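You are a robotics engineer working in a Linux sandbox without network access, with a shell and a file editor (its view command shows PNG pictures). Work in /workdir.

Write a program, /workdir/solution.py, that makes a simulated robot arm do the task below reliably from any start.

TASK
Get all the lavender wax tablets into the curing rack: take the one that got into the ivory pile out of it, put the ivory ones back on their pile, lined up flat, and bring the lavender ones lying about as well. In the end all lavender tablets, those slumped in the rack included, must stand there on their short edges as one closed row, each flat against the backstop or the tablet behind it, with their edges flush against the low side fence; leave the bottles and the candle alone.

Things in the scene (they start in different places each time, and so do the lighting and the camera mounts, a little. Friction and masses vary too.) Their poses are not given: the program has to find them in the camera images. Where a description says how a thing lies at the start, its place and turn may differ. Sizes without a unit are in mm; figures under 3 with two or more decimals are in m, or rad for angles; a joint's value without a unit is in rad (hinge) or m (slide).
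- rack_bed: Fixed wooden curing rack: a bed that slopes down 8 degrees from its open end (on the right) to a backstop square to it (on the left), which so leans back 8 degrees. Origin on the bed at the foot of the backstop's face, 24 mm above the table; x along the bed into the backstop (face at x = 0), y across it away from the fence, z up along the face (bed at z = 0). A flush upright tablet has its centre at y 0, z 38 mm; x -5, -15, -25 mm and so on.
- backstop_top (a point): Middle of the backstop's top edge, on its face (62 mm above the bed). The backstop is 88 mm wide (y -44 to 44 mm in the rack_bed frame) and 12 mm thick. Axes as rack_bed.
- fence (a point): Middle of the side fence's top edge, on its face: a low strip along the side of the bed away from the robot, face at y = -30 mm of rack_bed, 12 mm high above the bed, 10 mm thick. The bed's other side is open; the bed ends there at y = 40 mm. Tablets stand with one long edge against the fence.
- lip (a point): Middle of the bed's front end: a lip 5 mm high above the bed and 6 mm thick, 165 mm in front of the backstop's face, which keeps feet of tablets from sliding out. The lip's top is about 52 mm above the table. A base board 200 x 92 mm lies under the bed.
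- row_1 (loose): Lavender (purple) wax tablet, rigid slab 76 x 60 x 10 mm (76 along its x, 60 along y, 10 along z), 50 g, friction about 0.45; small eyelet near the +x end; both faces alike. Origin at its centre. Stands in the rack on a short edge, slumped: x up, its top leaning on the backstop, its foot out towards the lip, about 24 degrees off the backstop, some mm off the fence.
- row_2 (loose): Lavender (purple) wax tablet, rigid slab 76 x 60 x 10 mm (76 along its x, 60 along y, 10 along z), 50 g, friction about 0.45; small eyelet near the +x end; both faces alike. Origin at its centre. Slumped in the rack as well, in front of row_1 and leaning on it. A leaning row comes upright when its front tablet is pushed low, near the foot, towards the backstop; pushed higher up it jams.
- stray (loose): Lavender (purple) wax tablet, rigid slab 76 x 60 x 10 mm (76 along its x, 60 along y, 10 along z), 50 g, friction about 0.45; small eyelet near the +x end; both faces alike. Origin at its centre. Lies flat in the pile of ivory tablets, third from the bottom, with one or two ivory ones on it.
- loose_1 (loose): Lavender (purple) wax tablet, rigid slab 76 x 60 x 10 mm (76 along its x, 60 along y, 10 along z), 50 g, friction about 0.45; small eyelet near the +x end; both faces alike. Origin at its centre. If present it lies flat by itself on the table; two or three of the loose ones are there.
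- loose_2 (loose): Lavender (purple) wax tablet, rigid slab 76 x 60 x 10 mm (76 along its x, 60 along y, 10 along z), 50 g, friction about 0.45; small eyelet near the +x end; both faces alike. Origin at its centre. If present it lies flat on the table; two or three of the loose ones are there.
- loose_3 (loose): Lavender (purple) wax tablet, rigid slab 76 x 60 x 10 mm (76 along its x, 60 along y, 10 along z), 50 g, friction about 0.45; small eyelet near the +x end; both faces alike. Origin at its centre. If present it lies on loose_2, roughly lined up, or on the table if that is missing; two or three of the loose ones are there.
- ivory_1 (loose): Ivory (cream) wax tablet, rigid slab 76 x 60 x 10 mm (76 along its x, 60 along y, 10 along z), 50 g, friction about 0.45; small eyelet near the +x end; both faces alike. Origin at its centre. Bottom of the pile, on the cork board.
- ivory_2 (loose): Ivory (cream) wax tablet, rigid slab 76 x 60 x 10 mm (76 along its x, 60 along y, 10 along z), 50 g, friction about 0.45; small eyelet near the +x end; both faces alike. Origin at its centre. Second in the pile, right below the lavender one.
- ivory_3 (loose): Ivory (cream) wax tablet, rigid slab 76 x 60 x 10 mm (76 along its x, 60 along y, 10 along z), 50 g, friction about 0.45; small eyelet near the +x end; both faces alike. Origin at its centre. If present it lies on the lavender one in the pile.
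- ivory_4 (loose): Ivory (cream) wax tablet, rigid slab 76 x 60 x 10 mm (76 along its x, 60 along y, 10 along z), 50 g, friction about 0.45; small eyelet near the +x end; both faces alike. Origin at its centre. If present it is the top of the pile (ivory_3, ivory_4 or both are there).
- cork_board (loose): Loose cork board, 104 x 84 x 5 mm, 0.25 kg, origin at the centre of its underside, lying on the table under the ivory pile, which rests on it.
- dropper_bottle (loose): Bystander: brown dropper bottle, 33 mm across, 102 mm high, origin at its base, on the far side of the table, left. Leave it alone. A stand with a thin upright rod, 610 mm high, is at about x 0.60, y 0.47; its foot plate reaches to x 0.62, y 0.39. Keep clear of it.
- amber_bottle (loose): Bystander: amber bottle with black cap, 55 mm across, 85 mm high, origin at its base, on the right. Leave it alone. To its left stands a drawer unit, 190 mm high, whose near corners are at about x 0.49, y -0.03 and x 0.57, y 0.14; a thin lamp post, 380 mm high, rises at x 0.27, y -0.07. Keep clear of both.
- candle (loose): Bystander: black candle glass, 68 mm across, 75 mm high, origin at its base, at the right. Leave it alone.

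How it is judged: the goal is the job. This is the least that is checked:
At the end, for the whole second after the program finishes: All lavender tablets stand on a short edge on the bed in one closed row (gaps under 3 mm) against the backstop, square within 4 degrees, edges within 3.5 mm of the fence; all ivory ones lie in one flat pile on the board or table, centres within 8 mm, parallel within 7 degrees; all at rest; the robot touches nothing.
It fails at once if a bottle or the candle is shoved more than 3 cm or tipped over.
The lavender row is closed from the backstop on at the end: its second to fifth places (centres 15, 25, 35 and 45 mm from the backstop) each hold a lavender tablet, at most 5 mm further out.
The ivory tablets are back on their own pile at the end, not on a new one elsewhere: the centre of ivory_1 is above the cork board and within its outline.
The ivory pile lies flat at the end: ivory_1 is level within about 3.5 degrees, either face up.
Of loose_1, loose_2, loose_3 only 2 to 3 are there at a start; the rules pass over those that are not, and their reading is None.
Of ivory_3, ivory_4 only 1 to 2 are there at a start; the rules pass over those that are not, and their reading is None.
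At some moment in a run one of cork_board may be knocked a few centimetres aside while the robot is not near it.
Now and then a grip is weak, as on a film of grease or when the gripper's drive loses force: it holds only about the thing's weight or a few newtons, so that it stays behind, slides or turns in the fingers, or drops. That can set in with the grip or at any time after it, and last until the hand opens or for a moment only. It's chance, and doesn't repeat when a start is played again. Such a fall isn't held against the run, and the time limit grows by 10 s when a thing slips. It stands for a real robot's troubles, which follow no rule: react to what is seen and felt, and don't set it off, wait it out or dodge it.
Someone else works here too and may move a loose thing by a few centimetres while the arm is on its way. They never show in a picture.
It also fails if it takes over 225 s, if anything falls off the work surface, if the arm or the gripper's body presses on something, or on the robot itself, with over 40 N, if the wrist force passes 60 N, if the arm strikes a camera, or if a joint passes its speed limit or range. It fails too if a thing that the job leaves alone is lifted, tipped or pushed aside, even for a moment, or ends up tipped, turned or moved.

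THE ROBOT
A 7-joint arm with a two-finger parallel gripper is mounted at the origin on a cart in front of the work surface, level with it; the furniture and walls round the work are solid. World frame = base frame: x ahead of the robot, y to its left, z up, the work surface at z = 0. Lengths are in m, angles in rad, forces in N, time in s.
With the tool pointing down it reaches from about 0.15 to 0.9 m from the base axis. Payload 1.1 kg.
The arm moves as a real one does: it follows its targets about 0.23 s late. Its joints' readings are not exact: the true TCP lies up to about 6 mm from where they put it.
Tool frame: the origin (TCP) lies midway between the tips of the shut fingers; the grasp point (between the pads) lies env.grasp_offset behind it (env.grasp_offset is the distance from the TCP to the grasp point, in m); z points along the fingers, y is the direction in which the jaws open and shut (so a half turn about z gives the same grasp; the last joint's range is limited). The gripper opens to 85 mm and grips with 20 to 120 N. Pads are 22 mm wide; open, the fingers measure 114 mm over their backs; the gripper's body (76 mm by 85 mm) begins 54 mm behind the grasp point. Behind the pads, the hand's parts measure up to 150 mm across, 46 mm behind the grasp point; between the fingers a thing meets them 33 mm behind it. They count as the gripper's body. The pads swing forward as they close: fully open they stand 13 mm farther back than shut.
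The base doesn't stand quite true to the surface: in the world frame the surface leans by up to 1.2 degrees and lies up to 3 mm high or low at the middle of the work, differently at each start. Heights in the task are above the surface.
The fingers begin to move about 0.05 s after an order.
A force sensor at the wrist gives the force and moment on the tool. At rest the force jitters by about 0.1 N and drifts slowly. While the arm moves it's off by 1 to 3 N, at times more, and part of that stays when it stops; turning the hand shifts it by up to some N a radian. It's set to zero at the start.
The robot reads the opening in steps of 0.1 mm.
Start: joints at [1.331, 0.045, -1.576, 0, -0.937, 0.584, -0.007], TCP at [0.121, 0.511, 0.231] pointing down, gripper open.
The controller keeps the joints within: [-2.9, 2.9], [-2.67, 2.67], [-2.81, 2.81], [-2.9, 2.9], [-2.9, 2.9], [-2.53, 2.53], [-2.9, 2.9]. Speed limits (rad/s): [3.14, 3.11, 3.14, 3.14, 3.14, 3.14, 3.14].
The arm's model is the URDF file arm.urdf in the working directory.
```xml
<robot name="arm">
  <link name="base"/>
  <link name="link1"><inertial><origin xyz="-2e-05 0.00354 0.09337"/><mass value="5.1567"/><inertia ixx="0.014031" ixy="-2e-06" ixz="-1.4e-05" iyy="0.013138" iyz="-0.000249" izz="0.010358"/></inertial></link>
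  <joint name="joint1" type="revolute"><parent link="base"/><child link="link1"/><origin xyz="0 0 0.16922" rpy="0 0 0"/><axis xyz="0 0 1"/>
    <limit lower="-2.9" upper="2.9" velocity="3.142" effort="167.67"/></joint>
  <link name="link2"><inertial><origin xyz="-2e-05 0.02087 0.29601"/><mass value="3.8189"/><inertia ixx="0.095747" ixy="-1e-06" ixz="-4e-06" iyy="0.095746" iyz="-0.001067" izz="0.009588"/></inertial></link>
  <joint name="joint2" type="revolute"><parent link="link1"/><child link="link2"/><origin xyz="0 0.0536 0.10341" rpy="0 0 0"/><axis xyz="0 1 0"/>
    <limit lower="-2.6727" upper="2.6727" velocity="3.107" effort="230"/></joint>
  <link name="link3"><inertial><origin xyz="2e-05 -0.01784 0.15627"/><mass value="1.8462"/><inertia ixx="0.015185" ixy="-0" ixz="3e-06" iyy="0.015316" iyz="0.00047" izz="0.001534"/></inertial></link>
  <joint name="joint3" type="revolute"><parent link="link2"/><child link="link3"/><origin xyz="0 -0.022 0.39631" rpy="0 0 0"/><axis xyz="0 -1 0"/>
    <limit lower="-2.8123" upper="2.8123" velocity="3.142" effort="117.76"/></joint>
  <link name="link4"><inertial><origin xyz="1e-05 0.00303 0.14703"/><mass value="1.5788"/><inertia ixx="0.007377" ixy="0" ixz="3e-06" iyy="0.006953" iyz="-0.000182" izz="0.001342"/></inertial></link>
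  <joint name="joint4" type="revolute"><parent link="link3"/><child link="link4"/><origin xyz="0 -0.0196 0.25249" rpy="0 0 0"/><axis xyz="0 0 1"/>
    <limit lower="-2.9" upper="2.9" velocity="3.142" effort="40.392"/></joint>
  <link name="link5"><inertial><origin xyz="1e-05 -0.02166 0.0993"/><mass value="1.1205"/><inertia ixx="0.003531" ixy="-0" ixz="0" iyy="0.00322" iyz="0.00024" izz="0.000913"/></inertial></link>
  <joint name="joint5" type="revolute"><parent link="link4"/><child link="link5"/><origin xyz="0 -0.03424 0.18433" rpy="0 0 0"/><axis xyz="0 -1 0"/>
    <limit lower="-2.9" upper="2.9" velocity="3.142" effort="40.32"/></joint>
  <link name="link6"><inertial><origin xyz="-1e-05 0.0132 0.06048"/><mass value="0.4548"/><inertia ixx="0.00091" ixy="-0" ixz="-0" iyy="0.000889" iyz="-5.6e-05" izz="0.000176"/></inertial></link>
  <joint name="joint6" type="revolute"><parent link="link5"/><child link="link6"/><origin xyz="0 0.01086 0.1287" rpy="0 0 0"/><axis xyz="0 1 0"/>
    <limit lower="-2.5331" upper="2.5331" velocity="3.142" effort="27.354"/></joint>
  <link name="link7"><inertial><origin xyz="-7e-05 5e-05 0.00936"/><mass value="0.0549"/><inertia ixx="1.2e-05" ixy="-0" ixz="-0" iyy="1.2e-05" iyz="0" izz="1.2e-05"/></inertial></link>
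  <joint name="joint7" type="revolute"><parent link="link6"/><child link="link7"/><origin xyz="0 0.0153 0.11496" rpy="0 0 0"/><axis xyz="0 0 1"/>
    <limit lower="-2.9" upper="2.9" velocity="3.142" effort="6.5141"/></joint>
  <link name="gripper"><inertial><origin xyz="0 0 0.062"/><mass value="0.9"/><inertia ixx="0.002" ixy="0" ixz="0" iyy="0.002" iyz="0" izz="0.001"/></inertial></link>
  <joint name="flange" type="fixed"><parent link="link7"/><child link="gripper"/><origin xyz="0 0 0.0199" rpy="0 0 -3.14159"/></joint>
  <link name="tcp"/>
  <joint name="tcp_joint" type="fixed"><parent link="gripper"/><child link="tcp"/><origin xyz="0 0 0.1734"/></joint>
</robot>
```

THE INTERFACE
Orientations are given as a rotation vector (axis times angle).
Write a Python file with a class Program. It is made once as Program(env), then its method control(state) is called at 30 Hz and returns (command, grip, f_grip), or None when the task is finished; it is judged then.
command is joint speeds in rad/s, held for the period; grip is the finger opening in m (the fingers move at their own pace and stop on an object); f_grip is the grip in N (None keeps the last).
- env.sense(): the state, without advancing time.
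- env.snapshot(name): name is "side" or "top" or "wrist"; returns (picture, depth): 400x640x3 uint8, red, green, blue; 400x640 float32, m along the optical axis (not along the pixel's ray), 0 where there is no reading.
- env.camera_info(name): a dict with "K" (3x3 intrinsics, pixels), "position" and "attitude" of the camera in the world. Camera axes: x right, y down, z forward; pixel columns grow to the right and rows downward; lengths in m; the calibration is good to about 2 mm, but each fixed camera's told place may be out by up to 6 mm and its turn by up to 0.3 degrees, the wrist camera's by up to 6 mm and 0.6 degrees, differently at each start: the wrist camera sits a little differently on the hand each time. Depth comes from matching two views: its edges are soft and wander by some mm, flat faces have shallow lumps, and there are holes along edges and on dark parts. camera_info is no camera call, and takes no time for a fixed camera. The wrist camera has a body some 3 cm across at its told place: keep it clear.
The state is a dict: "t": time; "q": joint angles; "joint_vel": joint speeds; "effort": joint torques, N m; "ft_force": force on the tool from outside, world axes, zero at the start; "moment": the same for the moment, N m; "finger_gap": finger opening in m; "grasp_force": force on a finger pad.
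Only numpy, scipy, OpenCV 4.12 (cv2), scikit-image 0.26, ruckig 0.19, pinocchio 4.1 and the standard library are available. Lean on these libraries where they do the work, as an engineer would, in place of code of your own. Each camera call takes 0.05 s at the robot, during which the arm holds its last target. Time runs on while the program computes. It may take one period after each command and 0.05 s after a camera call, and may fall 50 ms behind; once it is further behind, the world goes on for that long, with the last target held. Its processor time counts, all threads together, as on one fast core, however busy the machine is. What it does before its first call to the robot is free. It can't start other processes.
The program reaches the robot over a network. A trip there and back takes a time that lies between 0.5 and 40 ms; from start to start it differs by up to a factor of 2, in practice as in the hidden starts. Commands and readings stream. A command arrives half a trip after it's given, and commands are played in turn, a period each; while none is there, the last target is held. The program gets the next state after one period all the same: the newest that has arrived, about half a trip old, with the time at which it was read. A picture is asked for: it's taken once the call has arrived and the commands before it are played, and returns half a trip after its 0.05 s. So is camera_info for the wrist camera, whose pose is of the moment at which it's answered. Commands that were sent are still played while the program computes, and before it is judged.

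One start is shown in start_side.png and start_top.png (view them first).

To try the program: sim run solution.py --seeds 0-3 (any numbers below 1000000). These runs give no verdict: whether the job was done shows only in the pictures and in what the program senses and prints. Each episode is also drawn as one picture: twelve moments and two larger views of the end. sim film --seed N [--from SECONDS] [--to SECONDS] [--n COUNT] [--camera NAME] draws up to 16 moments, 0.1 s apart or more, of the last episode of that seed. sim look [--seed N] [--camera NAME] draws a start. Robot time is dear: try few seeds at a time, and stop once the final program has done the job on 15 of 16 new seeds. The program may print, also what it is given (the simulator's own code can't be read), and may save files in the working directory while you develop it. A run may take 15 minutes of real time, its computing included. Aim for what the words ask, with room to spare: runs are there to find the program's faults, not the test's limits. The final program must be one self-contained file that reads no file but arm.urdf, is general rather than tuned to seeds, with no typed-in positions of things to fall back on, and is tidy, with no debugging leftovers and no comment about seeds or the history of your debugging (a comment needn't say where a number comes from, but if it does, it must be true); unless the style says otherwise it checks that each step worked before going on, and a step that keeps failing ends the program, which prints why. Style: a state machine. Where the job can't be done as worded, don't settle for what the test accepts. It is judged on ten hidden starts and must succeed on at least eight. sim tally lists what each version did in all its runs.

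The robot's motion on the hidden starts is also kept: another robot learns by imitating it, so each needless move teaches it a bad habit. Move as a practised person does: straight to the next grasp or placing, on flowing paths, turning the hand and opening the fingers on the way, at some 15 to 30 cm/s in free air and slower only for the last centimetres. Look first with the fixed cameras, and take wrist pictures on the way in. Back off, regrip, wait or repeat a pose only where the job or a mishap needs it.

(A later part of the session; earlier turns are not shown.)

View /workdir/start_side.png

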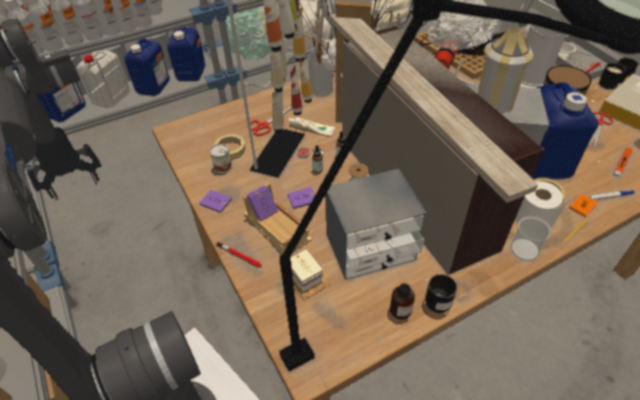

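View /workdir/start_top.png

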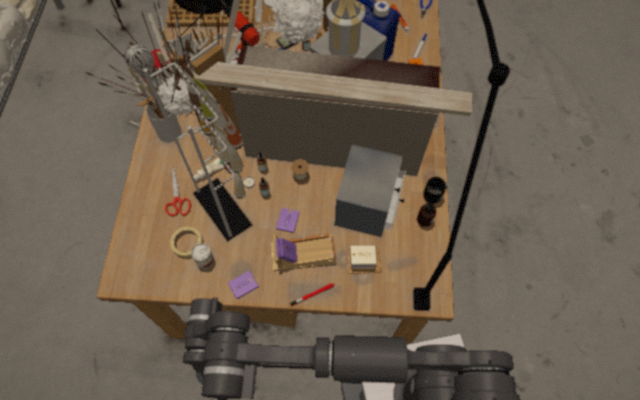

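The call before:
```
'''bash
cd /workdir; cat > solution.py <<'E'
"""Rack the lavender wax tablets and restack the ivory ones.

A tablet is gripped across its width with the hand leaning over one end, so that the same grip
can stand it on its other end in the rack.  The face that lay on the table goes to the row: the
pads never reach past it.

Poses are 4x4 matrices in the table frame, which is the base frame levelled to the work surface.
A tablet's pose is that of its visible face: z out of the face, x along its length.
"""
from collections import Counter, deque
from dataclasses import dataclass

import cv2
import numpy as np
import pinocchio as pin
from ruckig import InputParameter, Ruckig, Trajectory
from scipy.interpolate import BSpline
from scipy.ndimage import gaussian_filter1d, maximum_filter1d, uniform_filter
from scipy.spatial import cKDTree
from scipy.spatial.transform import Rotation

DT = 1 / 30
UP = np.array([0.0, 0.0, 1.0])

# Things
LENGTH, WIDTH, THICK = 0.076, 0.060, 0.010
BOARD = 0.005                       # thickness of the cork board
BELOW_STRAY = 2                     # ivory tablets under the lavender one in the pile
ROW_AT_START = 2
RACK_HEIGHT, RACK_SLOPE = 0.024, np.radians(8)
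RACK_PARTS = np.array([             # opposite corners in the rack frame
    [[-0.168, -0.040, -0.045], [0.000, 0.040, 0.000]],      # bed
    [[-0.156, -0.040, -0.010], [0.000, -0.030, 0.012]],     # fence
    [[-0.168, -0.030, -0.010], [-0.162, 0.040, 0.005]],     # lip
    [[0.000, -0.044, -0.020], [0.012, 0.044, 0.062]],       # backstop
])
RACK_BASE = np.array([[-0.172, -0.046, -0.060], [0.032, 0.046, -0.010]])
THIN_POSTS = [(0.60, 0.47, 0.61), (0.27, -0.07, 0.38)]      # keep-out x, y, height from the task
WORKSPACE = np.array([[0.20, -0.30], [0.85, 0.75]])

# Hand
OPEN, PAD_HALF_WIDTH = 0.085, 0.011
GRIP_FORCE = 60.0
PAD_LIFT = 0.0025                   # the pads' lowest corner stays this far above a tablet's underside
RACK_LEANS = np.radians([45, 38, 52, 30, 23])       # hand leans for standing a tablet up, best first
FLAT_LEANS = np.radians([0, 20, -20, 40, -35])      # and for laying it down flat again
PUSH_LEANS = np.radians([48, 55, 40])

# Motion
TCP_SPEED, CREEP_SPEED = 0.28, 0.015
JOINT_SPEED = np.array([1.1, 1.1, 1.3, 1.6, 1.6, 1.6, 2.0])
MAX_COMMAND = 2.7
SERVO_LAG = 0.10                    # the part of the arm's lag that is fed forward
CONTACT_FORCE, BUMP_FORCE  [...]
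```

        cost = np.linalg.norm(points[:, :2] - near[:2], axis=1) + 6 * np.maximum(0, 0.07 - room)
        order = np.flatnonzero(room > 0.054)
        spots = []
        for index in order[np.argsort(cost[order])]:
            spot = np.r_[points[index, :2], 0]
            if not spots or np.linalg.norm(np.array(spots) - spot, axis=1).min() > 0.03:
                spots.append(spot)
                yield spot


# ----------------------------------------------------------------------------- state machine

class Mishap(Exception):
    """A step did not work; the machine goes on in the state named by then."""

    def __init__(self, reason, then="choose"):
        super().__init__(reason)
        self.then = then


@dataclass
class Grasp:
    turn: float                     # of the face about its normal: which end the hand leans over
    lean: float
    layers: int
    to_rack: bool = False

    @property
    def width(self):
        return WIDTH if abs(np.sin(self.turn)) < 0.5 else LENGTH

    @property
    def opening(self):
        return min(OPEN, self.width + 0.02)

    def tcp(self, face):
        return turned(face, self.turn) @ hand_on_face(self.lean, self.layers, self.width)

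    def load(self, lavender):
        return Load(inv(hand_on_face(self.lean, self.layers, self.width)), lavender, self.layers, self.width)


class Program:
    """Each state is a generator that yields once per period and returns the next state's name.

    survey -> tidy_row -> choose -> pick -> stand | lay -> choose -> ... -> finish
    A mishap leads to recover, search, tidy_row or back to choose.
    """

    def __init__(self, env):
        self.env, self.arm = env, Arm()
        self.state = env.sense()
        self.home = self.state["q"].copy()
        self.q, self.q_before, self.sent = self.home.copy(), self.home.copy(), self.home.copy()
        self.grip = OPEN
        self.forces = deque(maxlen=14)
        self.way_out = None         # how the hand has to leave the place where it is
        self.scene = self.mount = self.wrist_lens = None
        self.load = self.target = self.lost_at = self.row_foot = None
        self.stray_in_pile, self.ivory_count = True, None
        self.failures = Counter()
        self.name, self.step = "survey", self.survey()

    def control(self, state):
        self.state = state
        self.forces.append(state["ft_force"])
        while self.name is not None:
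            try:
                next(self.step)
                return self.command(), self.grip, GRIP_FORCE
            except StopIteration as done:
                self.enter(done.value)
            except Mishap as mishap:
                self.report(f"{self.name}: {mishap}")
                self.failures[self.name, str(mishap)] += 1
                if self.failures[self.name, str(mishap)] >= MAX_TRIES or mishap.then is None:
                    self.report(f"giving up in {self.name}: {mishap}")
                    return None
                self.enter(mishap.then)
        return None

    def enter(self, name):
        self.name = name
        self.step = name and getattr(self, name)()

    def report(self, text):
        print(f"{self.state['t']:6.1f} s  {text}")

    def command(self):
        lead = SERVO_LAG * (self.q - self.q_before) / DT
        speeds = (self.q + lead - self.sent) / DT
        speeds *= min(1.0, MAX_COMMAND / max(np.abs(speeds).max(), 1e-9))
        self.q_before, self.sent = self.q.copy(), self.sent + speeds * DT
        return speeds

    # ------------------------------------------------------------------------------- sensing

    def tcp(self):
        return self.arm.tcp(self.state["q"])

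    def fixed_view(self, name):
        picture, depth = self.env.snapshot(name)
        info = self.env.camera_info(name)
        view = View(picture, depth, info["K"], self.arm.base @ pose(info["position"], info["attitude"]))
        view.level()
        return view

    def wrist_view(self):
        """A wrist picture, posed for the moment at which it was taken: the start of the call."""
        before = self.env.sense()
        picture, depth = self.env.snapshot("wrist")
        after = self.env.sense()
        share = np.clip(1 - 0.05 / max(after["t"] - before["t"], 1e-6), 0, 1)
        tcp = self.arm.tcp(before["q"] + share * (after["q"] - before["q"]))
        view = View(picture, depth, self.wrist_lens, tcp @ self.mount)
        view.level()
        return view, tcp

    def look(self, rack=False, anywhere=False):
        """Update the scene and the load's pose from a wrist picture; return the row's front face if seen."""
        scene = self.scene
        view, tcp = self.wrist_view()
        if rack:
            points = view.sample(3, ~view.lavender & (view.depth < 0.45))
            in_hand = apply(inv(tcp), points)[:, 2] < 0.002
            points = points[scene.over_rack(points, 0.02) & (points[:, 2] > 0.014) & ~in_hand]
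            scene.rack = fit_rack(points[::max(1, len(points) // 2500)], scene.rack,
                                  [0.008, 0.006, 0.004, 0.003, 0.002, 0.0012, 0.001, 0.001])
        pale = view.pale & (view.points[..., 2] > 0.002) & (view.points[..., 2] < 0.3)
        if not anywhere:
            places = [stack.face[:3, 3] for stack in scene.stacks if not stack.lavender or stack is scene.pile]
            places += [tcp[:3, 3]] * (self.load is not None and not self.load.lavender)
            pale &= np.any([cv2.inRange(view.points, p - 0.1, p + 0.1) for p in places], axis=0)
        faces = [(face, True) for face in whole_faces(view, view.lavender)]
        faces += [(face, False) for face in whole_faces(view, pale)]
        front, lying = None, []
        for face, lavender in faces:
            in_tool = inv(tcp) @ face
            if self.load and np.linalg.norm(in_tool[:3, 3]) < 0.045 and abs(in_tool[1, 3]) < 0.006:
                self.note_load(in_tool)
            elif lavender and scene.stands_in_row(face):
                front = turned_like(face, scene.slot(0))
            elif in_workspace(face[:3, 3]) and np.linalg.norm(in_tool[:3, 3]) < 0.4:
                lying.append((face, lavender))
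        scene.note_faces(view, lying, self.state["t"])
        scene.note_relief(view)
        if anywhere:
            scene.note_rough(view, True, tcp[:3, 3])
        if self.ivory_count is None and np.isfinite(scene.pile.seen):
            self.ivory_count = scene.pile.layers - 1
        return front

    def note_load(self, face):
        """The pads fix the load sideways; it can only slide and turn in their plane."""
        face = turned(face, np.pi / 2) if self.load.width == LENGTH else face
        normal = face[:3, 2] * [1, 0, 1]
        self.load.face = pose_from_axes(face[:3, 3] * [1, 0, 1], np.cross(self.load.face[:3, 1], normal), normal)

    def force_change(self):
        """The force now, less what it was a moment ago."""
        history = np.array(self.forces)
        return history[-1] - np.median(history[:max(1, len(history) - 4)], axis=0)

    # -------------------------------------------------------------------------------- moving

    def wait(self, seconds):
        for _ in range(round(seconds / DT)):
            yield

    def settle(self):
        """Wait until the arm has caught up with its target."""
        for _ in range(10):
            if apart(self.tcp(), self.arm.tcp(self.q))[0] < 0.001:
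                return
            yield

    def set_fingers(self, gap):
        """Move the fingers and wait until they are there or have met something."""
        self.grip = gap
        for tick in range(25):
            before = self.state["finger_gap"]
            yield
            stalled = tick >= 4 and abs(self.state["finger_gap"] - before) < 0.0003
            if stalled or abs(self.state["finger_gap"] - gap) < 0.001:
                return

    def hand(self, gap=None):
        return hand_balls(self.load.width if self.load else gap or self.grip, self.load)

    def route(self, approach, posture, obstacles, gap=None):
        """A clear path that ends along the TCP poses of approach; posture reaches the last of them."""
        head = [self.q]
        if self.way_out is not None:
            here = self.arm.tcp(self.q)
            for share in (0.4, 1.0):
                head.append(self.arm.nearby(head[-1], shifted(here, share * self.way_out)))
        tail = [posture]
        for goal in approach[-2::-1]:
            tail.insert(0, self.arm.nearby(tail[0], goal))
        return self.arm.path(head, tail, obstacles, self.hand(gap))

    def slide(self, *poses, **options):
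        """A short move along TCP poses, without planning."""
        points = [self.q]
        for goal in poses:
            points.append(self.arm.nearby(points[-1], goal))
        return (yield from self.follow(self.arm.spline(points), **options))

    def follow(self, path, aim=None, looks=(), touch=None, creep=0.0, speed=CREEP_SPEED, gap=None):
        """Move along a path, watching the load and the wrist force; return whether it ended on touch.

        aim(last) is called at the distances to go given in looks, and returns the goal as now seen.
        The last creep metres go at speed, and end when something pushes back against the direction touch.
        gap is the opening that the fingers take once the hand has left its place.
        """
        qs, to_go = self.arm.timed(path, creep, speed if touch is not None else 0.04)
        looks = [d for d in looks if d < to_go[0] - 0.02] or list(looks[-1:])
        leaving, self.way_out = self.way_out, None
        for i in range(len(qs) + 4 * (touch is not None)):
            i = min(i, len(qs) - 1)
            self.q = qs[i].copy()
            if gap is not None and (leaving is None or to_go[0] - to_go[i] > min(0.03, to_go[0] / 3)):
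                self.grip = gap
            yield
            change = self.force_change()
            if touch is not None and to_go[i] < creep and -change @ touch > CONTACT_FORCE:
                self.hold()
                return True
            if np.linalg.norm(change) > BUMP_FORCE and i > 8:
                self.hold()
                back = self.arm.tcp(qs[max(0, i - 12)])[:3, 3] - self.tcp()[:3, 3]
                self.way_out = 0.025 * unit(back + 0.002 * UP)
                raise Mishap("the hand met something", "recover")
            try:
                if self.load and self.state["finger_gap"] < self.load.width - 0.006:
                    raise Mishap("the tablet slipped out of the hand", "recover")
                if looks and to_go[i] < looks[0]:
                    looks = [d for d in looks if d <= to_go[i]]
                    goal = aim(not looks)
                    blend = np.minimum(1, np.arange(1, len(qs) - i + 1) / min(12, len(qs) - i))[:, None]
                    qs[i:] += blend ** 2 * (3 - 2 * blend) * (self.arm.nearby(qs[-1], goal) - qs[-1])
            except Mishap:
                yield from self.brake(qs[i:])
                raise
        return False

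    def hold(self):
        self.q = self.state["q"].copy()
        self.q_before = self.q.copy()

    def brake(self, qs):
        for ahead in np.cumsum(np.linspace(0.85, 0.1, 6)):
            self.q = np.array([np.interp(ahead, np.arange(len(qs)), q) for q in qs.T])
            yield

    # ------------------------------------------------------------------------------ choosing

    def reach(self, tcp, obstacles, hand):
        """(posture, cost of its lack of room) for a TCP pose, or None if it is not clear."""
        room = obstacles.clearance(tcp, hand)
        found = room > MIN_CLEARANCE and self.arm.posture(tcp, obstacles, hand)
        if not found:
            return None
        return found[0], 150 * max(0, 0.006 - room) + 60 * max(0, 0.025 - found[1])

    def travel(self, a, b):
        return (np.abs(a - b) / JOINT_SPEED).max()

    def stand_pose(self, load):
        """TCP pose that holds the load just clear of the bed and the fence, its foot at the row."""
        foot_first = pose([LENGTH / 2, 0, -THICK], [0, np.radians(1), 0]) @ pose([-LENGTH / 2, 0, THICK])
        clear = self.scene.rack[:3, :3] @ [0, 0.0007, 0.0015]
        return shifted(self.scene.slot(self.scene.row + 1) @ foot_first @ inv(load.face), clear)

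    def rack_grasps(self, face, obstacles):
        """(cost, grasp, posture) of the grasps of a face with which the tablet can be stood in the rack."""
        found = []
        for lean in RACK_LEANS:
            grasps = [Grasp(turn, lean, 1, to_rack=True) for turn in (0, np.pi)]
            picks = [(grasp, self.reach(grasp.tcp(face), obstacles, hand_balls(grasp.opening))) for grasp in grasps]
            picks = [(grasp, pick) for grasp, pick in picks if pick]
            place = picks and self.reach(self.stand_pose(grasps[0].load(True)), obstacles, hand_balls(WIDTH + 0.012))
            if place:
                found += [(self.travel(self.q, pick[0]) + self.travel(pick[0], place[0]) + pick[1] + place[1]
                           + 2 * abs(lean - RACK_LEANS[0]), grasp, pick[0]) for grasp, pick in picks]
            if len(found) >= 3:
                break
        return sorted(found, key=lambda option: option[0])

    def flat_grasps(self, stack, layers, obstacles, turns):
        """(cost, grasp, posture) of the grasps with which a stack can be laid down elsewhere."""
        found = []
        for lean in FLAT_LEANS:
            for turn in turns:
                grasp = Grasp(turn, lean, layers)
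                pick = self.reach(grasp.tcp(stack.face), obstacles, hand_balls(grasp.opening))
                if pick and (not self.goes_on_pile(stack) or self.pile_places(grasp.load(False), obstacles)):
                    found.append((self.travel(self.q, pick[0]) + pick[1] + abs(lean), grasp, pick[0]))
            if len(found) >= 3:
                break
        return sorted(found, key=lambda option: option[0])

    def grasps(self, stack, layers, obstacles):
        """Grasps of a stack, the best first; those that need a regrip come last."""
        if stack.lavender:
            yield from self.rack_grasps(stack.face, obstacles)
        yield from self.flat_grasps(stack, layers, obstacles, (0, np.pi))
        yield from self.flat_grasps(stack, 1, obstacles, (np.pi / 2, -np.pi / 2))

    def lay_pose(self, support, load):
        """TCP pose that lays the load flat on the face of a support."""
        return support @ pose(load.layers * THICK * UP) @ inv(load.face)

    def pile_places(self, load, obstacles):
        """(cost, turn of the pile's face, posture) of the ways to lay a load on the pile."""
        found = []
        for turn in np.array([0, np.pi]) + np.pi / 2 * (load.width == LENGTH):
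            tcp = self.lay_pose(turned(self.scene.pile.face, turn), load)
            place = self.reach(tcp, obstacles, hand_balls(min(OPEN, load.width + 0.014)))
            if place:
                found.append((self.travel(self.q, place[0]) + place[1], turn, place[0]))
        return sorted(found, key=lambda option: option[0])

    def table_places(self, load, obstacles):
        """(support, posture) on the bare table; a lavender tablet is laid so that it can be racked from there."""
        tcp = self.arm.tcp(self.q)
        jaws = np.arctan2(tcp[1, 1], tcp[0, 1]) - np.pi / 2 * np.sign(load.face[1, 1])
        hand = hand_balls(min(OPEN, load.width + 0.014))
        for _, spot in zip(range(14), self.scene.free_spots(tcp[:3, 3])):
            for turn in np.radians([0, 35, -35, 70, -70, 110, -110]):
                support = pose(spot, (jaws + turn) * UP)
                place = self.reach(self.lay_pose(support, load), obstacles, hand)
                if not place or place[1] > 0.5 or abs(place[0][6] - self.q[6]) > 3:
                    continue
                face = turned(support, np.pi / 2 * (load.width == LENGTH)) @ pose(THICK * UP)
                if not load.lavender or self.rack_grasps(face, obstacles):
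                    yield support, place[0]

    def layers_to_take(self, stack):
        """How many tablets have to go from the top of a stack now."""
        if stack.lavender:
            return 1
        if stack is self.scene.pile:
            return min(2, max(0, stack.layers - BELOW_STRAY - 1)) if self.stray_in_pile else 0
        return 0 if self.stray_in_pile or self.scene.pile.lavender else min(2, stack.layers)

    def goes_on_pile(self, stack):
        return not stack.lavender and stack is not self.scene.pile and not self.stray_in_pile

    # -------------------------------------------------------------------------------- states

    def survey(self):
        """Calibrate the wrist camera and find everything with the fixed cameras."""
        picture, depth = self.env.snapshot("wrist")
        info = self.env.camera_info("wrist")
        told = inv(self.tcp()) @ pose(info["position"], info["attitude"])
        self.wrist_lens = info["K"]
        self.mount = shifted(told, -mount_error(View(picture, depth, info["K"], told).sample(1, depth < 0.2)))
        if not np.isfinite(self.mount).all():
            raise Mishap("the wrist camera does not see the fingers", "survey")

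        self.arm.base = np.eye(4)
        slope_x, slope_y, offset = self.fixed_view("top").table
        self.arm.base = inv(pose_from_axes(offset * UP, np.array([1.0, 0, 0]), np.array([-slope_x, -slope_y, 1])))
        top, side = self.fixed_view("top"), self.fixed_view("side")
        rack = find_rack(top)
        if rack is None:
            raise Mishap("the rack is not in view", "survey")
        scene = self.scene = Scene(rack)

        heights = top.height(top.points)
        pale = top.pale & top.valid & in_workspace(top.points) & (heights > 0.033) & (heights < 0.066)
        pale[pale] = ~scene.over_rack(top.points[pale], 0.004)
        piles = [face for face, outline in rough_faces(top, pale) if outline]
        if not piles:
            raise Mishap("the ivory pile is not in view", "survey")
        face = min(piles, key=lambda found: plan_distance(found, rack))
        scene.pile = Stack(face, False, max(0.045, float(top.height(face[:3, 3]))), base=BOARD)
        scene.stacks.append(scene.pile)
        for view in (top, side):
            scene.note_rough(view, True, self.tcp()[:3, 3])

        centres, radii, _ = self.arm.balls(self.arm.frames([self.q]), self.hand())

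        def is_clutter(points):
            robot = (np.linalg.norm(points[:, None] - centres[0], axis=2) - radii).min(1) < 0.05
            return ~(robot | scene.over_rack(points, 0.02) | scene.near_stacks(points, 0.012))

        scene.standing = standing_things((top, side), is_clutter)
        row = top.sample(1, top.lavender)
        self.row_foot = np.percentile(apply(inv(rack), row[scene.over_rack(row)])[:, 0], 2)
        yield
        return "tidy_row"

    def tidy_row(self):
        """Push the row upright at its foot, then sideways against the fence."""
        scene, push_gap = self.scene, 0.03
        obstacles = scene.obstacles()

        def at(gap, x, y, z):
            return scene.rack @ hand_in_rack(lean, gap, x, y, z)

        def note_foot(front):
            if front is not None:
                self.row_foot = (inv(scene.rack) @ front @ pose([LENGTH / 2, 0, 0]))[0, 3]

        def aim(_):
            note_foot(self.look(rack=True))
            return at(push_gap, end, 0.002, 0.003)

        foot, end = self.row_foot, 0.004 - scene.row * THICK
        for lean in PUSH_LEANS:
            approach = [at(push_gap, x, 0.002, z) for x, z in
                        ((foot - 0.026, 0.035), (foot - 0.014, 0.006), (foot - 0.006, 0.003), (foot, 0.003), (end, 0.003))]
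            found = self.arm.posture(approach[-1], obstacles, self.hand(push_gap))
            clear = found and obstacles.clearance(approach[1], self.hand(push_gap)) > 0
            path = self.route(approach, found[0], obstacles, push_gap) if clear else None
            if path is not None:
                break
        else:
            raise Mishap("no clear way to the row", None)
        creep = end - foot
        touched = yield from self.follow(path, aim, creep + np.array([0.2, 0.12, 0.06]), scene.rack[:3, 0],
                                         creep, 0.022, push_gap)
        self.way_out = scene.rack[:3, :3] @ [-0.025, 0, 0.025]
        if not touched:
            raise Mishap("the row was not where it should be", "check_row")
        tips = (inv(scene.rack) @ self.tcp())[0, 3] - hand_in_rack(lean, push_gap, 0, 0, 0)[0, 3]
        scene.row = max(scene.row, round(-tips / THICK))

        front, reach = -scene.row * THICK, max(-0.003, 0.0)
        reach = min(-0.003, front + 0.024)
        self.grip, self.way_out = OPEN, None
        yield from self.slide(at(push_gap, front - 0.003, 0.002, 0.005), at(OPEN, front - 0.008, 0.002, 0.015))
        yield from self.set_fingers(OPEN)
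        flush = (WIDTH - OPEN) / 2
        touched = yield from self.slide(at(OPEN, reach - 0.004, 0.002, 0.015), at(OPEN, reach, 0.001, 0.015),
                                        at(OPEN, reach, -0.003, 0.015), at(OPEN, reach, flush - 0.003, 0.015),
                                        touch=-scene.rack[:3, 1], creep=0.008)
        self.way_out = scene.rack[:3, :3] @ [-0.03, 0.006, 0.02]
        if not touched:
            raise Mishap("the row did not reach the fence", "check_row")
        return "check_row"

    def check_row(self):
        """See that the front tablet stands upright and flush, and how long the row is."""
        scene = self.scene
        yield from self.wait(0.1)
        front = self.look(rack=True)
        if front is None:
            here = self.arm.tcp(self.q)
            yield from self.slide(*(shifted(here, scene.rack[:3, :3] @ step)
                                    for step in ([-0.02, 0.003, 0.012], [-0.035, 0.003, 0.035])))
            yield from self.settle()
            self.way_out = None
            front = self.look(rack=True)
        if front is None:
            self.lost_at = scene.slot(scene.row)[:3, 3]
            raise Mishap("no tablet stands at the front of the row", "search")
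        self.note_row(front)
        self.report(f"{scene.row} tablets stand in the row")
        return "choose"

    def note_row(self, front):
        """Count the row from its front face; raise unless it is closed and flush."""
        scene = self.scene
        local = inv(scene.rack) @ front
        count = max(1, round(-local[0, 3] / THICK))
        if apart(front, scene.slot(count))[1] > np.radians(2.5) or abs(local[0, 3] + count * THICK) > 0.003 \
                or local[1, 3] > 0.002:
            self.row_foot = (local @ pose([LENGTH / 2, 0, 0]))[0, 3] - 0.002
            raise Mishap("the row is not closed and flush", "tidy_row")
        scene.row = count

    def choose(self):
        """Take what lies in the rack's way first, then the loose tablets, then see to the pile."""
        scene, here = self.scene, self.tcp()
        due = [stack for stack in scene.stacks if self.layers_to_take(stack)]
        if not due:
            return "finish"
        self.target = min(due, key=lambda stack: (not scene.over_rack(stack.face[None, :3, 3])[0], stack is scene.pile,
                                                  not stack.lavender, plan_distance(stack.face, here)))
        return "pick"
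        yield

    def pick(self):
        """Go to the target, correcting from wrist pictures on the way, and grip it."""
        scene, stack, started = self.scene, self.target, self.state["t"]
        layers, lavender, obstacles = self.layers_to_take(stack), stack.lavender, scene.obstacles()
        for _, grasp, posture in self.grasps(stack, layers, obstacles):
            goal = grasp.tcp(stack.face)
            back = unit(stack.face[:3, 2] - 0.7 * goal[:3, 2])
            path = self.route([shifted(goal, d * back) for d in (0.055, 0.025, 0)], posture, obstacles, grasp.opening)
            if path is not None:
                break
        else:
            raise Mishap("no clear grasp", "search" if stack.seen < started - 1 else None)

        def aim(last):
            self.look()
            if (self.layers_to_take(stack), stack.lavender) != (layers, lavender):
                raise Mishap("the stack is not as expected")
            if last and stack.seen < started:
                raise Mishap("the tablet is not in view", "search")
            shift, turn = apart(grasp.tcp(stack.face), goal)
            if shift > 0.018 or turn > 0.2:
                raise Mishap("the tablet lies elsewhere")
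            return grasp.tcp(stack.face)

        self.lost_at = stack.face[:3, 3]
        yield from self.follow(path, aim, (0.2, 0.11, 0.045), gap=grasp.opening)
        yield from self.settle()
        self.way_out = 0.035 * back
        self.look()
        miss = apart(grasp.tcp(stack.face), self.tcp())
        if miss[0] > 0.005 or miss[1] > 0.1:
            raise Mishap("the tablet lies elsewhere")
        yield from self.set_fingers(grasp.width - 0.015)
        if abs(self.state["finger_gap"] - grasp.width) > 0.003:
            yield from self.set_fingers(grasp.opening)
            raise Mishap("the fingers did not close on the tablet", "search")

        self.load = grasp.load(lavender)
        self.note_load(inv(self.tcp()) @ turned(stack.face, grasp.turn + np.pi / 2 * (grasp.width == LENGTH)))
        self.way_out = (0.022 + 0.008 * grasp.layers) * stack.face[:3, 2]
        on_pile = self.goes_on_pile(stack)
        if stack is scene.pile:
            stack.add(-grasp.layers)
            self.stray_in_pile = self.stray_in_pile and stack.layers > BELOW_STRAY
            stack.lavender = self.stray_in_pile and stack.layers == BELOW_STRAY + 1
        elif stack.layers > grasp.layers and not scene.over_rack(stack.face[None, :3, 3])[0]:
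            stack.add(-grasp.layers)
        else:
            scene.stacks.remove(stack)
        self.report(f"holding {grasp.layers} {'lavender' if lavender else 'ivory'}")
        return "stand" if grasp.to_rack else "restack" if on_pile else "lay_aside"

    def watch_load(self, planned):
        """Raise if the load has shifted in the fingers by more than the move can make up for."""
        shift, turn = apart(self.load.face, planned)
        if shift > 0.008 or turn > 0.15:
            raise Mishap("the tablet shifted in the fingers", self.name)

    def stand(self):
        """Carry the tablet to the rack and push it against the row."""
        scene, load, obstacles = self.scene, self.load, self.scene.obstacles()
        planned, overrun, release = load.face, 0.004, WIDTH + 0.012

        def at(x, y, z):
            return shifted(self.stand_pose(load), scene.rack[:3, :3] @ [x, y, z])

        def aim(_):
            self.look(rack=to_rack())
            self.watch_load(planned)
            return at(overrun, 0, 0)

        def to_rack():
            return apart(self.tcp(), at(0, 0, 0))[1] < 0.6

        found = self.reach(at(0, 0, 0), obstacles, hand_balls(release))
        approach = [at(-0.028, 0.006, 0.04), at(-0.014, 0.004, 0.008), at(-0.007, 0.002, 0), at(-0.003, 0, 0),
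                    at(overrun, 0, 0)]
        path = self.route(approach, self.arm.nearby(found[0], approach[-1]), obstacles) if found else None
        if path is None:
            raise Mishap("the tablet cannot be stood up with this grip", "lay_aside")
        touched = yield from self.follow(path, aim, (0.2, 0.11, 0.05), scene.rack[:3, 0], overrun + 0.004)
        self.way_out = scene.rack[:3, :3] @ [-0.028, 0, 0.022]
        self.load = None
        yield from self.set_fingers(release)
        if not touched:
            self.report("the row was not felt")
        scene.row += 1
        return "check_row"

    def lay(self, support, posture, obstacles, on_pile):
        """Carry the load over support(), lower it until it rests there and let go."""
        load, planned, overrun = self.load, self.load.face, 0.005
        goal = self.lay_pose(support(), load)

        def at(height):
            return shifted(self.lay_pose(support(), load), height * UP)

        def aim(_):
            self.look()
            self.watch_load(planned)
            shift, turn = apart(at(0), goal)
            if shift > 0.018 or turn > 0.2:
                raise Mishap("the pile lies elsewhere", self.name)
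            return at(-overrun)

        approach = [at(0.04), at(0.018), at(0.005), at(-overrun)]
        path = self.route(approach, self.arm.nearby(posture, approach[-1]), obstacles)
        if path is None:
            return False
        touched = yield from self.follow(path, aim, (0.16, 0.09, 0.05), -UP, overrun + 0.004, 0.018)
        if not touched:
            yield from self.slide(at(-overrun - THICK), touch=-UP, creep=1.0)
        self.load = None
        yield from self.set_fingers(min(OPEN, load.width + 0.014))
        self.way_out = 0.03 * unit(UP - 0.7 * goal[:3, 2])
        return True

    def lay_aside(self):
        """Lay the load on a free part of the table."""
        load, obstacles = self.load, self.scene.obstacles()
        for support, posture in self.table_places(load, obstacles):
            if (yield from self.lay(lambda: support, posture, obstacles, False)):
                face = turned(self.tcp() @ load.face, np.pi / 2 * (load.width == LENGTH))
                stack = Stack(face, load.lavender, load.layers * THICK)
                self.scene.stacks.append(stack)
                self.look()
                if stack.seen < self.state["t"] or stack.layers != load.layers:
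                    self.lost_at = face[:3, 3]
                    raise Mishap("what was laid down is not all there", "search")
                return "choose"
        raise Mishap("no free place on the table", None)

    def restack(self):
        """Lay the ivory load on the pile, lined up with the pile's top tablet."""
        load, pile, obstacles = self.load, self.scene.pile, self.scene.obstacles()
        for _, turn, posture in self.pile_places(load, obstacles):
            if (yield from self.lay(lambda: turned(pile.face, turn), posture, obstacles, True)):
                pile.add(load.layers)
                self.look()
                self.report(f"{pile.layers} tablets lie on the pile")
                return "choose"
        raise Mishap("no clear way to the pile", "lay_aside")

    def recover(self):
        """After a bump or a slip: go on with a load that is still held, or else look for it."""
        if self.load and self.state["finger_gap"] > self.load.width - 0.006:
            return "lay_aside"
        self.load, self.lost_at = None, self.tcp()[:3, 3]
        yield
        return "search"

    def search(self):
        """Look from above at the place where something is not as it should be."""
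        scene, obstacles = self.scene, self.scene.obstacles()
        self.way_out = 0.03 * UP if self.way_out is None and self.tcp()[2, 3] < 0.1 else self.way_out
        heading = np.arctan2(self.tcp()[1, 0], self.tcp()[0, 0])
        outward = np.arctan2(self.lost_at[1], self.lost_at[0])
        for yaw, lean in [(y, a) for y in (heading, outward, -np.pi / 2) for a in (0.2, 0.6)]:
            goal = pose([*self.lost_at[:2], 0], yaw * UP) @ hand_on_face(lean, 0, WIDTH) @ pose([0.02, 0, -0.17])
            found = self.reach(goal, obstacles, hand_balls(OPEN))
            path = self.route([goal], found[0], obstacles, OPEN) if found else None
            if path is not None:
                yield from self.follow(path, gap=OPEN)
                yield from self.settle()
                break
        front = self.look(anywhere=True)
        scene.stacks = [stack for stack in scene.stacks if stack is scene.pile or stack.seen >= self.state["t"]
                        or np.linalg.norm(stack.face[:2, 3] - self.lost_at[:2]) > 0.06]
        if front is not None:
            self.note_row(front)
        return "choose"

    def finish(self):
        """Draw the hand back and see that nothing is left over."""
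        scene = self.scene
        if self.way_out is not None:
            here, way_out = self.arm.tcp(self.q), self.way_out
            yield from self.slide(shifted(here, way_out), shifted(here, 2 * way_out))
            yield from self.settle()
        self.look()
        for name in ("top", "side"):
            scene.note_rough(self.fixed_view(name), True, self.tcp()[:3, 3])
        if any(map(self.layers_to_take, scene.stacks)):
            return "choose"
        self.report(f"done: {scene.row} lavender in the row, {scene.pile.layers} of {self.ivory_count} ivory on the pile")
        return None
E
cat > dev/off.py <<'E'
import sys,time;sys.path.insert(0,'.');sys.path.insert(0,'dev')
from u import pickle,np,cv2
import solution as S
class Env:
    def __init__(s,k): s.d=pickle.load(open(f'data/p0_{k}.pkl','rb'))
    def sense(s): return s.d['st']
    def snapshot(s,n): return s.d[n][:2]
    def camera_info(s,n): return s.d[n][2]
def start(k):
    p=S.Program(Env(k));next(p.step);return p
def desc(f): return f"({f[0,3]:.3f},{f[1,3]:.3f},{f[2,3]:.3f},{np.degrees(np.arctan2(f[1,0],f[0,0])):.0f})"
if __name__=='__main__':
  for k in range(26):
    t=time.process_time()
    try:p=start(k)
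    except S.Mishap as e: print(k,e);continue
    t1=time.process_time()-t;sc=p.scene;ob=sc.obstacles()
    print(k,f'{t1:.2f}s rack',desc(sc.rack),'foot',round(p.row_foot,3),len(sc.standing))
    for s in sc.stacks:
        t=time.process_time()
        sc2=s.face
        if s is sc.pile:
            fl=p.flat_grasps(s,1,ob,(0,np.pi));s.add(3-s.layers);ob=sc.obstacles()
        else: fl=[]
        g=p.rack_grasps(s.face,ob)
        print('    ',desc(s.face),s.layers,[(round(np.degrees(x[1].lean)),round(x[1].turn),round(x[0],1)) for x in g],[(round(np.degrees(x[1].lean)),round(x[0],1)) for x in fl],f'{time.process_time()-t:.2f}s')
E
OMP_NUM_THREADS=1 python dev/off.py 2>&1 | sed 's/np.float64//g'
```

```text
0 0.35s rack (0.534,0.395,0.023,80) foot -0.054 10183
     (0.539,0.559,0.039,29) 3 [(38, 0, (1.8)), (45, 0, (2.1)), (52, 0, (3.0))] [(40, (1.2)), (20, (1.3)), (-20, (2.2))] 0.16s
     (0.657,0.241,0.019,44) 2 [] [] 0.09s
     (0.390,0.394,0.009,74) 1 [(45, 3, (2.4)), (38, 0, (2.6)), (38, 3, (2.6)), (45, 0, (2.8))] [] 0.06s
1 0.23s rack (0.443,0.368,0.021,95) foot -0.054 10524
     (0.525,0.566,0.031,24) 3 [(38, 0, (1.9)), (45, 0, (2.1)), (52, 0, (2.8))] [(20, (0.8)), (40, (1.3)), (-20, (1.6))] 0.16s
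     (0.644,0.247,0.007,137) 1 [(45, 3, (2.2)), (38, 3, (2.2)), (52, 3, (2.6))] [] 0.09s
     (0.469,0.455,0.010,161) 1 [(45, 3, (2.1)), (38, 3, (2.3)), (52, 3, (2.4))] [] 0.04s
2 0.18s rack (0.487,0.302,0.025,82) foot -0.054 9612
     (0.426,-0.077,0.034,99) 3 [(45, 3, (2.2)), (38, 3, (2.4)), (45, 0, (3.7)), (38, 0, (3.8))] [(20, (1.5)), (-20, (1.5)), (-20, (2.9)), (20, (2.9))] 0.09s
     (0.500,0.449,0.020,147) 2 [(45, 3, (2.1)), (38, 3, (2.3)), (52, 3, (2.3))] [] 0.04s
     (0.475,0.263,0.036,168) 4 [] [] 0.01s
3 0.17s rack (0.454,0.318,0.023,90) foot -0.055 9561
     (0.529,0.552,0.030,34) 3 [(38, 0, (1.7)), (45, 0, (2.4)), (52, 0, (3.4))] [(20, (0.8)), (40, (1.2)), (-20, (1.7))] 0.16s
     (0.600,0.275,0.010,168) 1 [(30, 3, (2.7))] [] 0.07s
     (0.481,0.443,0.005,23) 1 [(38, 0, (2.3)), (45, 0, (2.7)), (52, 0, (3.2))] [] 0.05s
     (0.450,0.270,0.037,167) 4 [] [] 0.01s
4 0.22s rack (0.474,0.368,0.022,82) foot -0.053 10420
     (0.526,0.559,0.030,34) 3 [(38, 0, (1.7)), (45, 0, (2.2)), (52, 0, (3.4))] [(20, (0.8)), (40, (1.1)), (-20, (1.8))] 0.14s
     (0.644,0.242,0.007,56) 1 [] [] 0.06s
     (0.459,0.499,0.019,138) 2 [] [] 0.01s
5 0.20s rack (0.491,0.351,0.023,85) foot -0.053 10493
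     (0.532,0.554,0.031,37) 3 [(38, 0, (1.6)), (30, 0, (2.2)), (45, 0, (2.5))] [(20, (0.8)), (40, (1.2)), (-35, (1.9))] 0.18s
     (0.613,0.261,0.006,160) 1 [(38, 3, (2.4)), (30, 3, (2.8))] [] 0.07s
     (0.442,0.487,0.012,22) 1 [(38, 0, (2.3)), (45, 0, (2.5)), (52, 0, (3.0))] [] 0.05s
6 0.26s rack (0.493,0.332,0.024,87) foot -0.055 9453
     (0.537,0.558,0.039,36) 3 [(38, 0, (1.5)), (45, 0, (1.9)), (52, 0, (3.4))] [(40, (1.1)), (20, (1.2)), (-35, (1.9))] 0.23s
     (0.658,0.190,0.010,147) 1 [(45, 3, (2.2)), (38, 3, (2.3)), (52, 3, (3.0))] [] 0.07s
     (0.483,0.468,0.020,53) 2 [(52, 0, (1.7)), (38, 0, (1.9)), (45, 0, (2.0))] [] 0.07s
7 0.21s rack (0.478,0.322,0.023,83) foot -0.052 10297
     (0.532,0.561,0.032,30) 3 [(38, 0, (1.8)), (45, 0, (2.2)), (52, 0, (3.2))] [(20, (0.9)), (40, (1.2)), (-20, (1.8))] 0.15s
     (0.609,0.324,0.010,148) 1 [(30, 0, (4.7))] [] 0.05s
     (0.499,0.462,0.019,96) 2 [(45, 3, (2.2)), (38, 3, (2.4)), (38, 0, (2.6))] [] 0.04s
8 0.20s rack (0.456,0.337,0.024,92) foot -0.051 10164
     (0.533,0.557,0.035,35) 3 [(38, 0, (1.6)), (45, 0, (2.0)), (52, 0, (3.4))] [(20, (0.9)), (40, (1.1)), (-35, (1.9))] 0.20s
     (0.600,0.278,0.019,162) 2 [(38, 3, (2.2)), (30, 3, (2.7))] [] 0.10s
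     (0.453,0.285,0.037,178) 4 [] [] 0.01s
9 0.24s rack (0.463,0.381,0.021,91) foot -0.053 10550
     (0.541,0.559,0.038,41) 3 [(38, 0, (1.4)), (45, 0, (1.7)), (52, 0, (1.9))] [(40, (1.1)), (20, (1.4)), (-35, (2.0))] 0.17s
     (0.644,0.282,0.008,145) 1 [(45, 3, (2.1)), (38, 3, (2.3)), (30, 3, (2.8))] [] 0.06s
     (0.463,0.487,0.017,55) 2 [(30, 0, (2.1))] [] 0.05s
10 0.22s rack (0.528,0.366,0.023,82) foot -0.054 9835
     (0.535,0.565,0.039,24) 3 [(38, 0, (1.9)), (45, 0, (2.1)), (52, 0, (2.8))] [(20, (1.0)), (40, (1.3)), (-20, (1.8))] 0.19s
     (0.659,0.248,0.002,109) 1 [] [] 0.11s
     (0.471,0.476,0.010,0) 1 [(45, 0, (2.2)), (38, 0, (2.3)), (52, 0, (2.6))] [] 0.04s
11 0.22s rack (0.458,0.326,0.023,78) foot -0.054 10892
     (0.522,0.559,0.030,19) 3 [(38, 0, (2.1)), (45, 0, (2.2)), (52, 0, (2.7))] [(20, (0.8)), (40, (1.4)), (-20, (1.6))] 0.13s
     (0.595,0.257,0.020,173) 2 [(38, 3, (2.3)), (45, 3, (2.4)), (30, 3, (2.7))] [] 0.08s
12 0.20s rack (0.466,0.276,0.023,81) foot -0.054 10419
     (0.539,0.564,0.034,18) 3 [(38, 0, (2.1)), (45, 0, (2.1)), (52, 0, (2.7))] [(20, (1.0)), (40, (1.4)), (-20, (1.7))] 0.13s
     (0.594,0.205,0.008,149) 1 [(30, 3, (3.0))] [] 0.04s
     (0.466,0.375,0.016,169) 2 [(45, 3, (2.3)), (38, 3, (2.4)), (52, 3, (2.6)), (52, 0, (4.5))] [] 0.08s
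13 0.22s rack (0.484,0.329,0.022,84) foot -0.054 10096
     (0.535,0.561,0.038,24) 3 [(38, 0, (1.8)), (45, 0, (2.0)), (52, 0, (2.7))] [(20, (0.9)), (40, (1.3)), (-20, (1.7))] 0.18s
     (0.458,0.486,0.020,87) 2 [(45, 3, (2.3)), (38, 0, (2.5)), (38, 3, (2.5)), (45, 0, (2.6))] [] 0.07s
     (0.469,0.278,0.037,9) 4 [] [] 0.01s
14 0.26s rack (0.454,0.351,0.023,94) foot -0.054 10232
     (0.529,0.568,0.038,33) 3 [(38, 0, (1.7)), (45, 0, (2.1)), (52, 0, (3.2))] [(20, (1.0)), (40, (1.2)), (-20, (1.9))] 0.18s
     (0.611,0.239,0.009,89) 1 [] [] 0.07s
     (0.438,0.462,0.019,55) 2 [(30, 0, (2.1)), (38, 0, (2.3))] [] 0.07s
     (0.455,0.293,0.040,17) 4 [] [] 0.01s
15 0.21s rack (0.482,0.340,0.022,80) foot -0.054 9930
     (0.529,0.562,0.040,34) 3 [(38, 0, (1.7)), (45, 0, (2.1)), (52, 0, (3.4))] [(20, (0.8)), (40, (1.1)), (-20, (1.8))] 0.14s
     (0.596,0.261,0.015,159) 1 [(30, 3, (2.8)), (38, 3, (2.9))] [] 0.08s
     (0.467,0.446,0.010,172) 1 [(45, 3, (2.2)), (38, 3, (2.4)), (52, 3, (2.6))] [] 0.04s
     (0.464,0.293,0.035,169) 4 [] [] 0.01s
16 0.28s rack (0.520,0.352,0.024,85) foot -0.054 9917
     (0.525,0.552,0.031,29) 3 [(45, 0, (2.1)), (38, 0, (2.1)), (52, 0, (3.0))] [(20, (0.8)), (40, (1.2)), (-20, (1.7))] 0.17s
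     (0.418,0.469,0.020,176) 2 [(45, 3, (2.2)), (52, 3, (2.5)), (38, 3, (2.6))] [] 0.08s
17 0.24s rack (0.472,0.294,0.023,86) foot -0.052 10315
     (0.410,0.062,0.035,163) 3 [(38, 3, (2.4)), (45, 3, (2.7)), (30, 3, (3.0))] [(20, (1.3)), (0, (1.4)), (-20, (1.5))] 0.10s
     (0.612,0.289,0.012,2) 1 [(30, 0, (2.9))] [] 0.06s
     (0.485,0.391,0.010,173) 1 [(45, 3, (2.3)), (38, 3, (2.3)), (52, 3, (2.6))] [] 0.08s
     (0.465,0.243,0.037,167) 4 [] [] 0.01s
18 0.20s rack (0.481,0.304,0.021,80) foot -0.057 10130
     (0.433,0.058,0.033,160) 3 [(38, 3, (2.5)), (45, 3, (2.6)), (52, 3, (3.0))] [(20, (1.3)), (0, (1.3)), (-20, (1.5))] 0.07s
     (0.670,0.195,0.010,64) 1 [] [] 0.01s
     (0.506,0.463,0.019,89) 2 [(38, 0, (2.5)), (45, 0, (2.6)), (30, 0, (2.9))] [] 0.05s
19 0.21s rack (0.488,0.313,0.021,81) foot -0.054 9836
     (0.533,0.570,0.038,45) 3 [(38, 0, (1.5)), (52, 0, (1.7)), (45, 0, (1.8))] [(40, (1.2)), (20, (1.3)), (-20, (1.8))] 0.17s
     (0.644,0.198,0.011,115) 1 [(38, 3, (2.7)), (30, 3, (3.0))] [] 0.07s
     (0.414,0.460,0.017,80) 2 [(45, 3, (2.5)), (38, 0, (2.5)), (45, 0, (2.7)), (38, 3, (2.7))] [] 0.06s
20 0.23s rack (0.479,0.363,0.026,88) foot -0.055 9751
     (0.527,0.554,0.040,27) 3 [(38, 0, (1.8)), (45, 0, (2.1)), (52, 0, (2.9))] [(20, (0.8)), (40, (1.3)), (-20, (1.7))] 0.15s
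     (0.657,0.230,0.012,55) 1 [] [] 0.08s
     (0.442,0.520,0.008,67) 1 [(38, 0, (2.1)), (45, 0, (2.6)), (52, 0, (3.5))] [] 0.05s
     (0.475,0.318,0.036,174) 4 [] [] 0.01s
21 0.22s rack (0.519,0.361,0.023,83) foot -0.054 10512
     (0.535,0.567,0.040,52) 3 [(38, 0, (1.6)), (45, 0, (1.7)), (52, 0, (1.7))] [(40, (1.2)), (20, (1.3)), (-20, (1.4))] 0.14s
     (0.643,0.330,0.010,0) 1 [] [] 0.01s
     (0.455,0.489,0.021,141) 2 [(45, 3, (2.0)), (52, 3, (2.3)), (38, 3, (2.3))] [] 0.08s
     (0.497,0.314,0.033,169) 4 [] [] 0.01s
22 0.23s rack (0.472,0.273,0.023,89) foot -0.054 9851
     (0.420,0.032,0.034,7) 3 [] [(40, (3.0))] 0.11s
     (0.628,0.305,0.013,97) 1 [] [] 0.07s
     (0.480,0.388,0.014,49) 1 [(38, 0, (2.3))] [] 0.06s
23 0.24s rack (0.491,0.308,0.024,81) foot -0.055 10067
     (0.532,0.558,0.039,12) 3 [(45, 0, (2.1)), (38, 0, (2.1)), (52, 0, (2.5))] [(20, (0.8)), (40, (1.4)), (-20, (1.5))] 0.16s
     (0.593,0.203,0.013,40) 1 [] [] 0.04s
     (0.477,0.451,0.021,48) 2 [(52, 0, (1.5)), (38, 0, (1.6)), (45, 0, (1.7))] [] 0.06s
     (0.475,0.268,0.036,167) 4 [] [] 0.01s
24 0.20s rack (0.456,0.336,0.024,88) foot -0.053 10644
     (0.527,0.570,0.040,18) 3 [(38, 0, (2.0)), (45, 0, (2.1)), (52, 0, (2.7))] [(20, (0.8)), (40, (1.4)), (-20, (1.6))] 0.13s
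     (0.592,0.268,0.008,14) 1 [(45, 0, (2.0)), (38, 0, (2.2)), (30, 0, (2.6))] [] 0.07s
     (0.454,0.448,0.021,10) 2 [(38, 0, (2.3)), (45, 0, (2.4)), (52, 0, (2.8))] [] 0.05s
25 0.25s rack (0.461,0.316,0.025,86) foot -0.054 9825
     (0.527,0.560,0.028,33) 3 [(38, 0, (1.7)), (45, 0, (2.2)), (52, 0, (3.3))] [(20, (0.8)), (40, (1.2)), (-20, (1.7))] 0.22s
     (0.596,0.270,0.009,5) 1 [(38, 0, (2.2)), (30, 0, (2.7))] [] 0.06s
     (0.455,0.444,0.006,20) 1 [(38, 0, (2.3)), (45, 0, (2.5)), (52, 0, (3.1))] [] 0.08s
```

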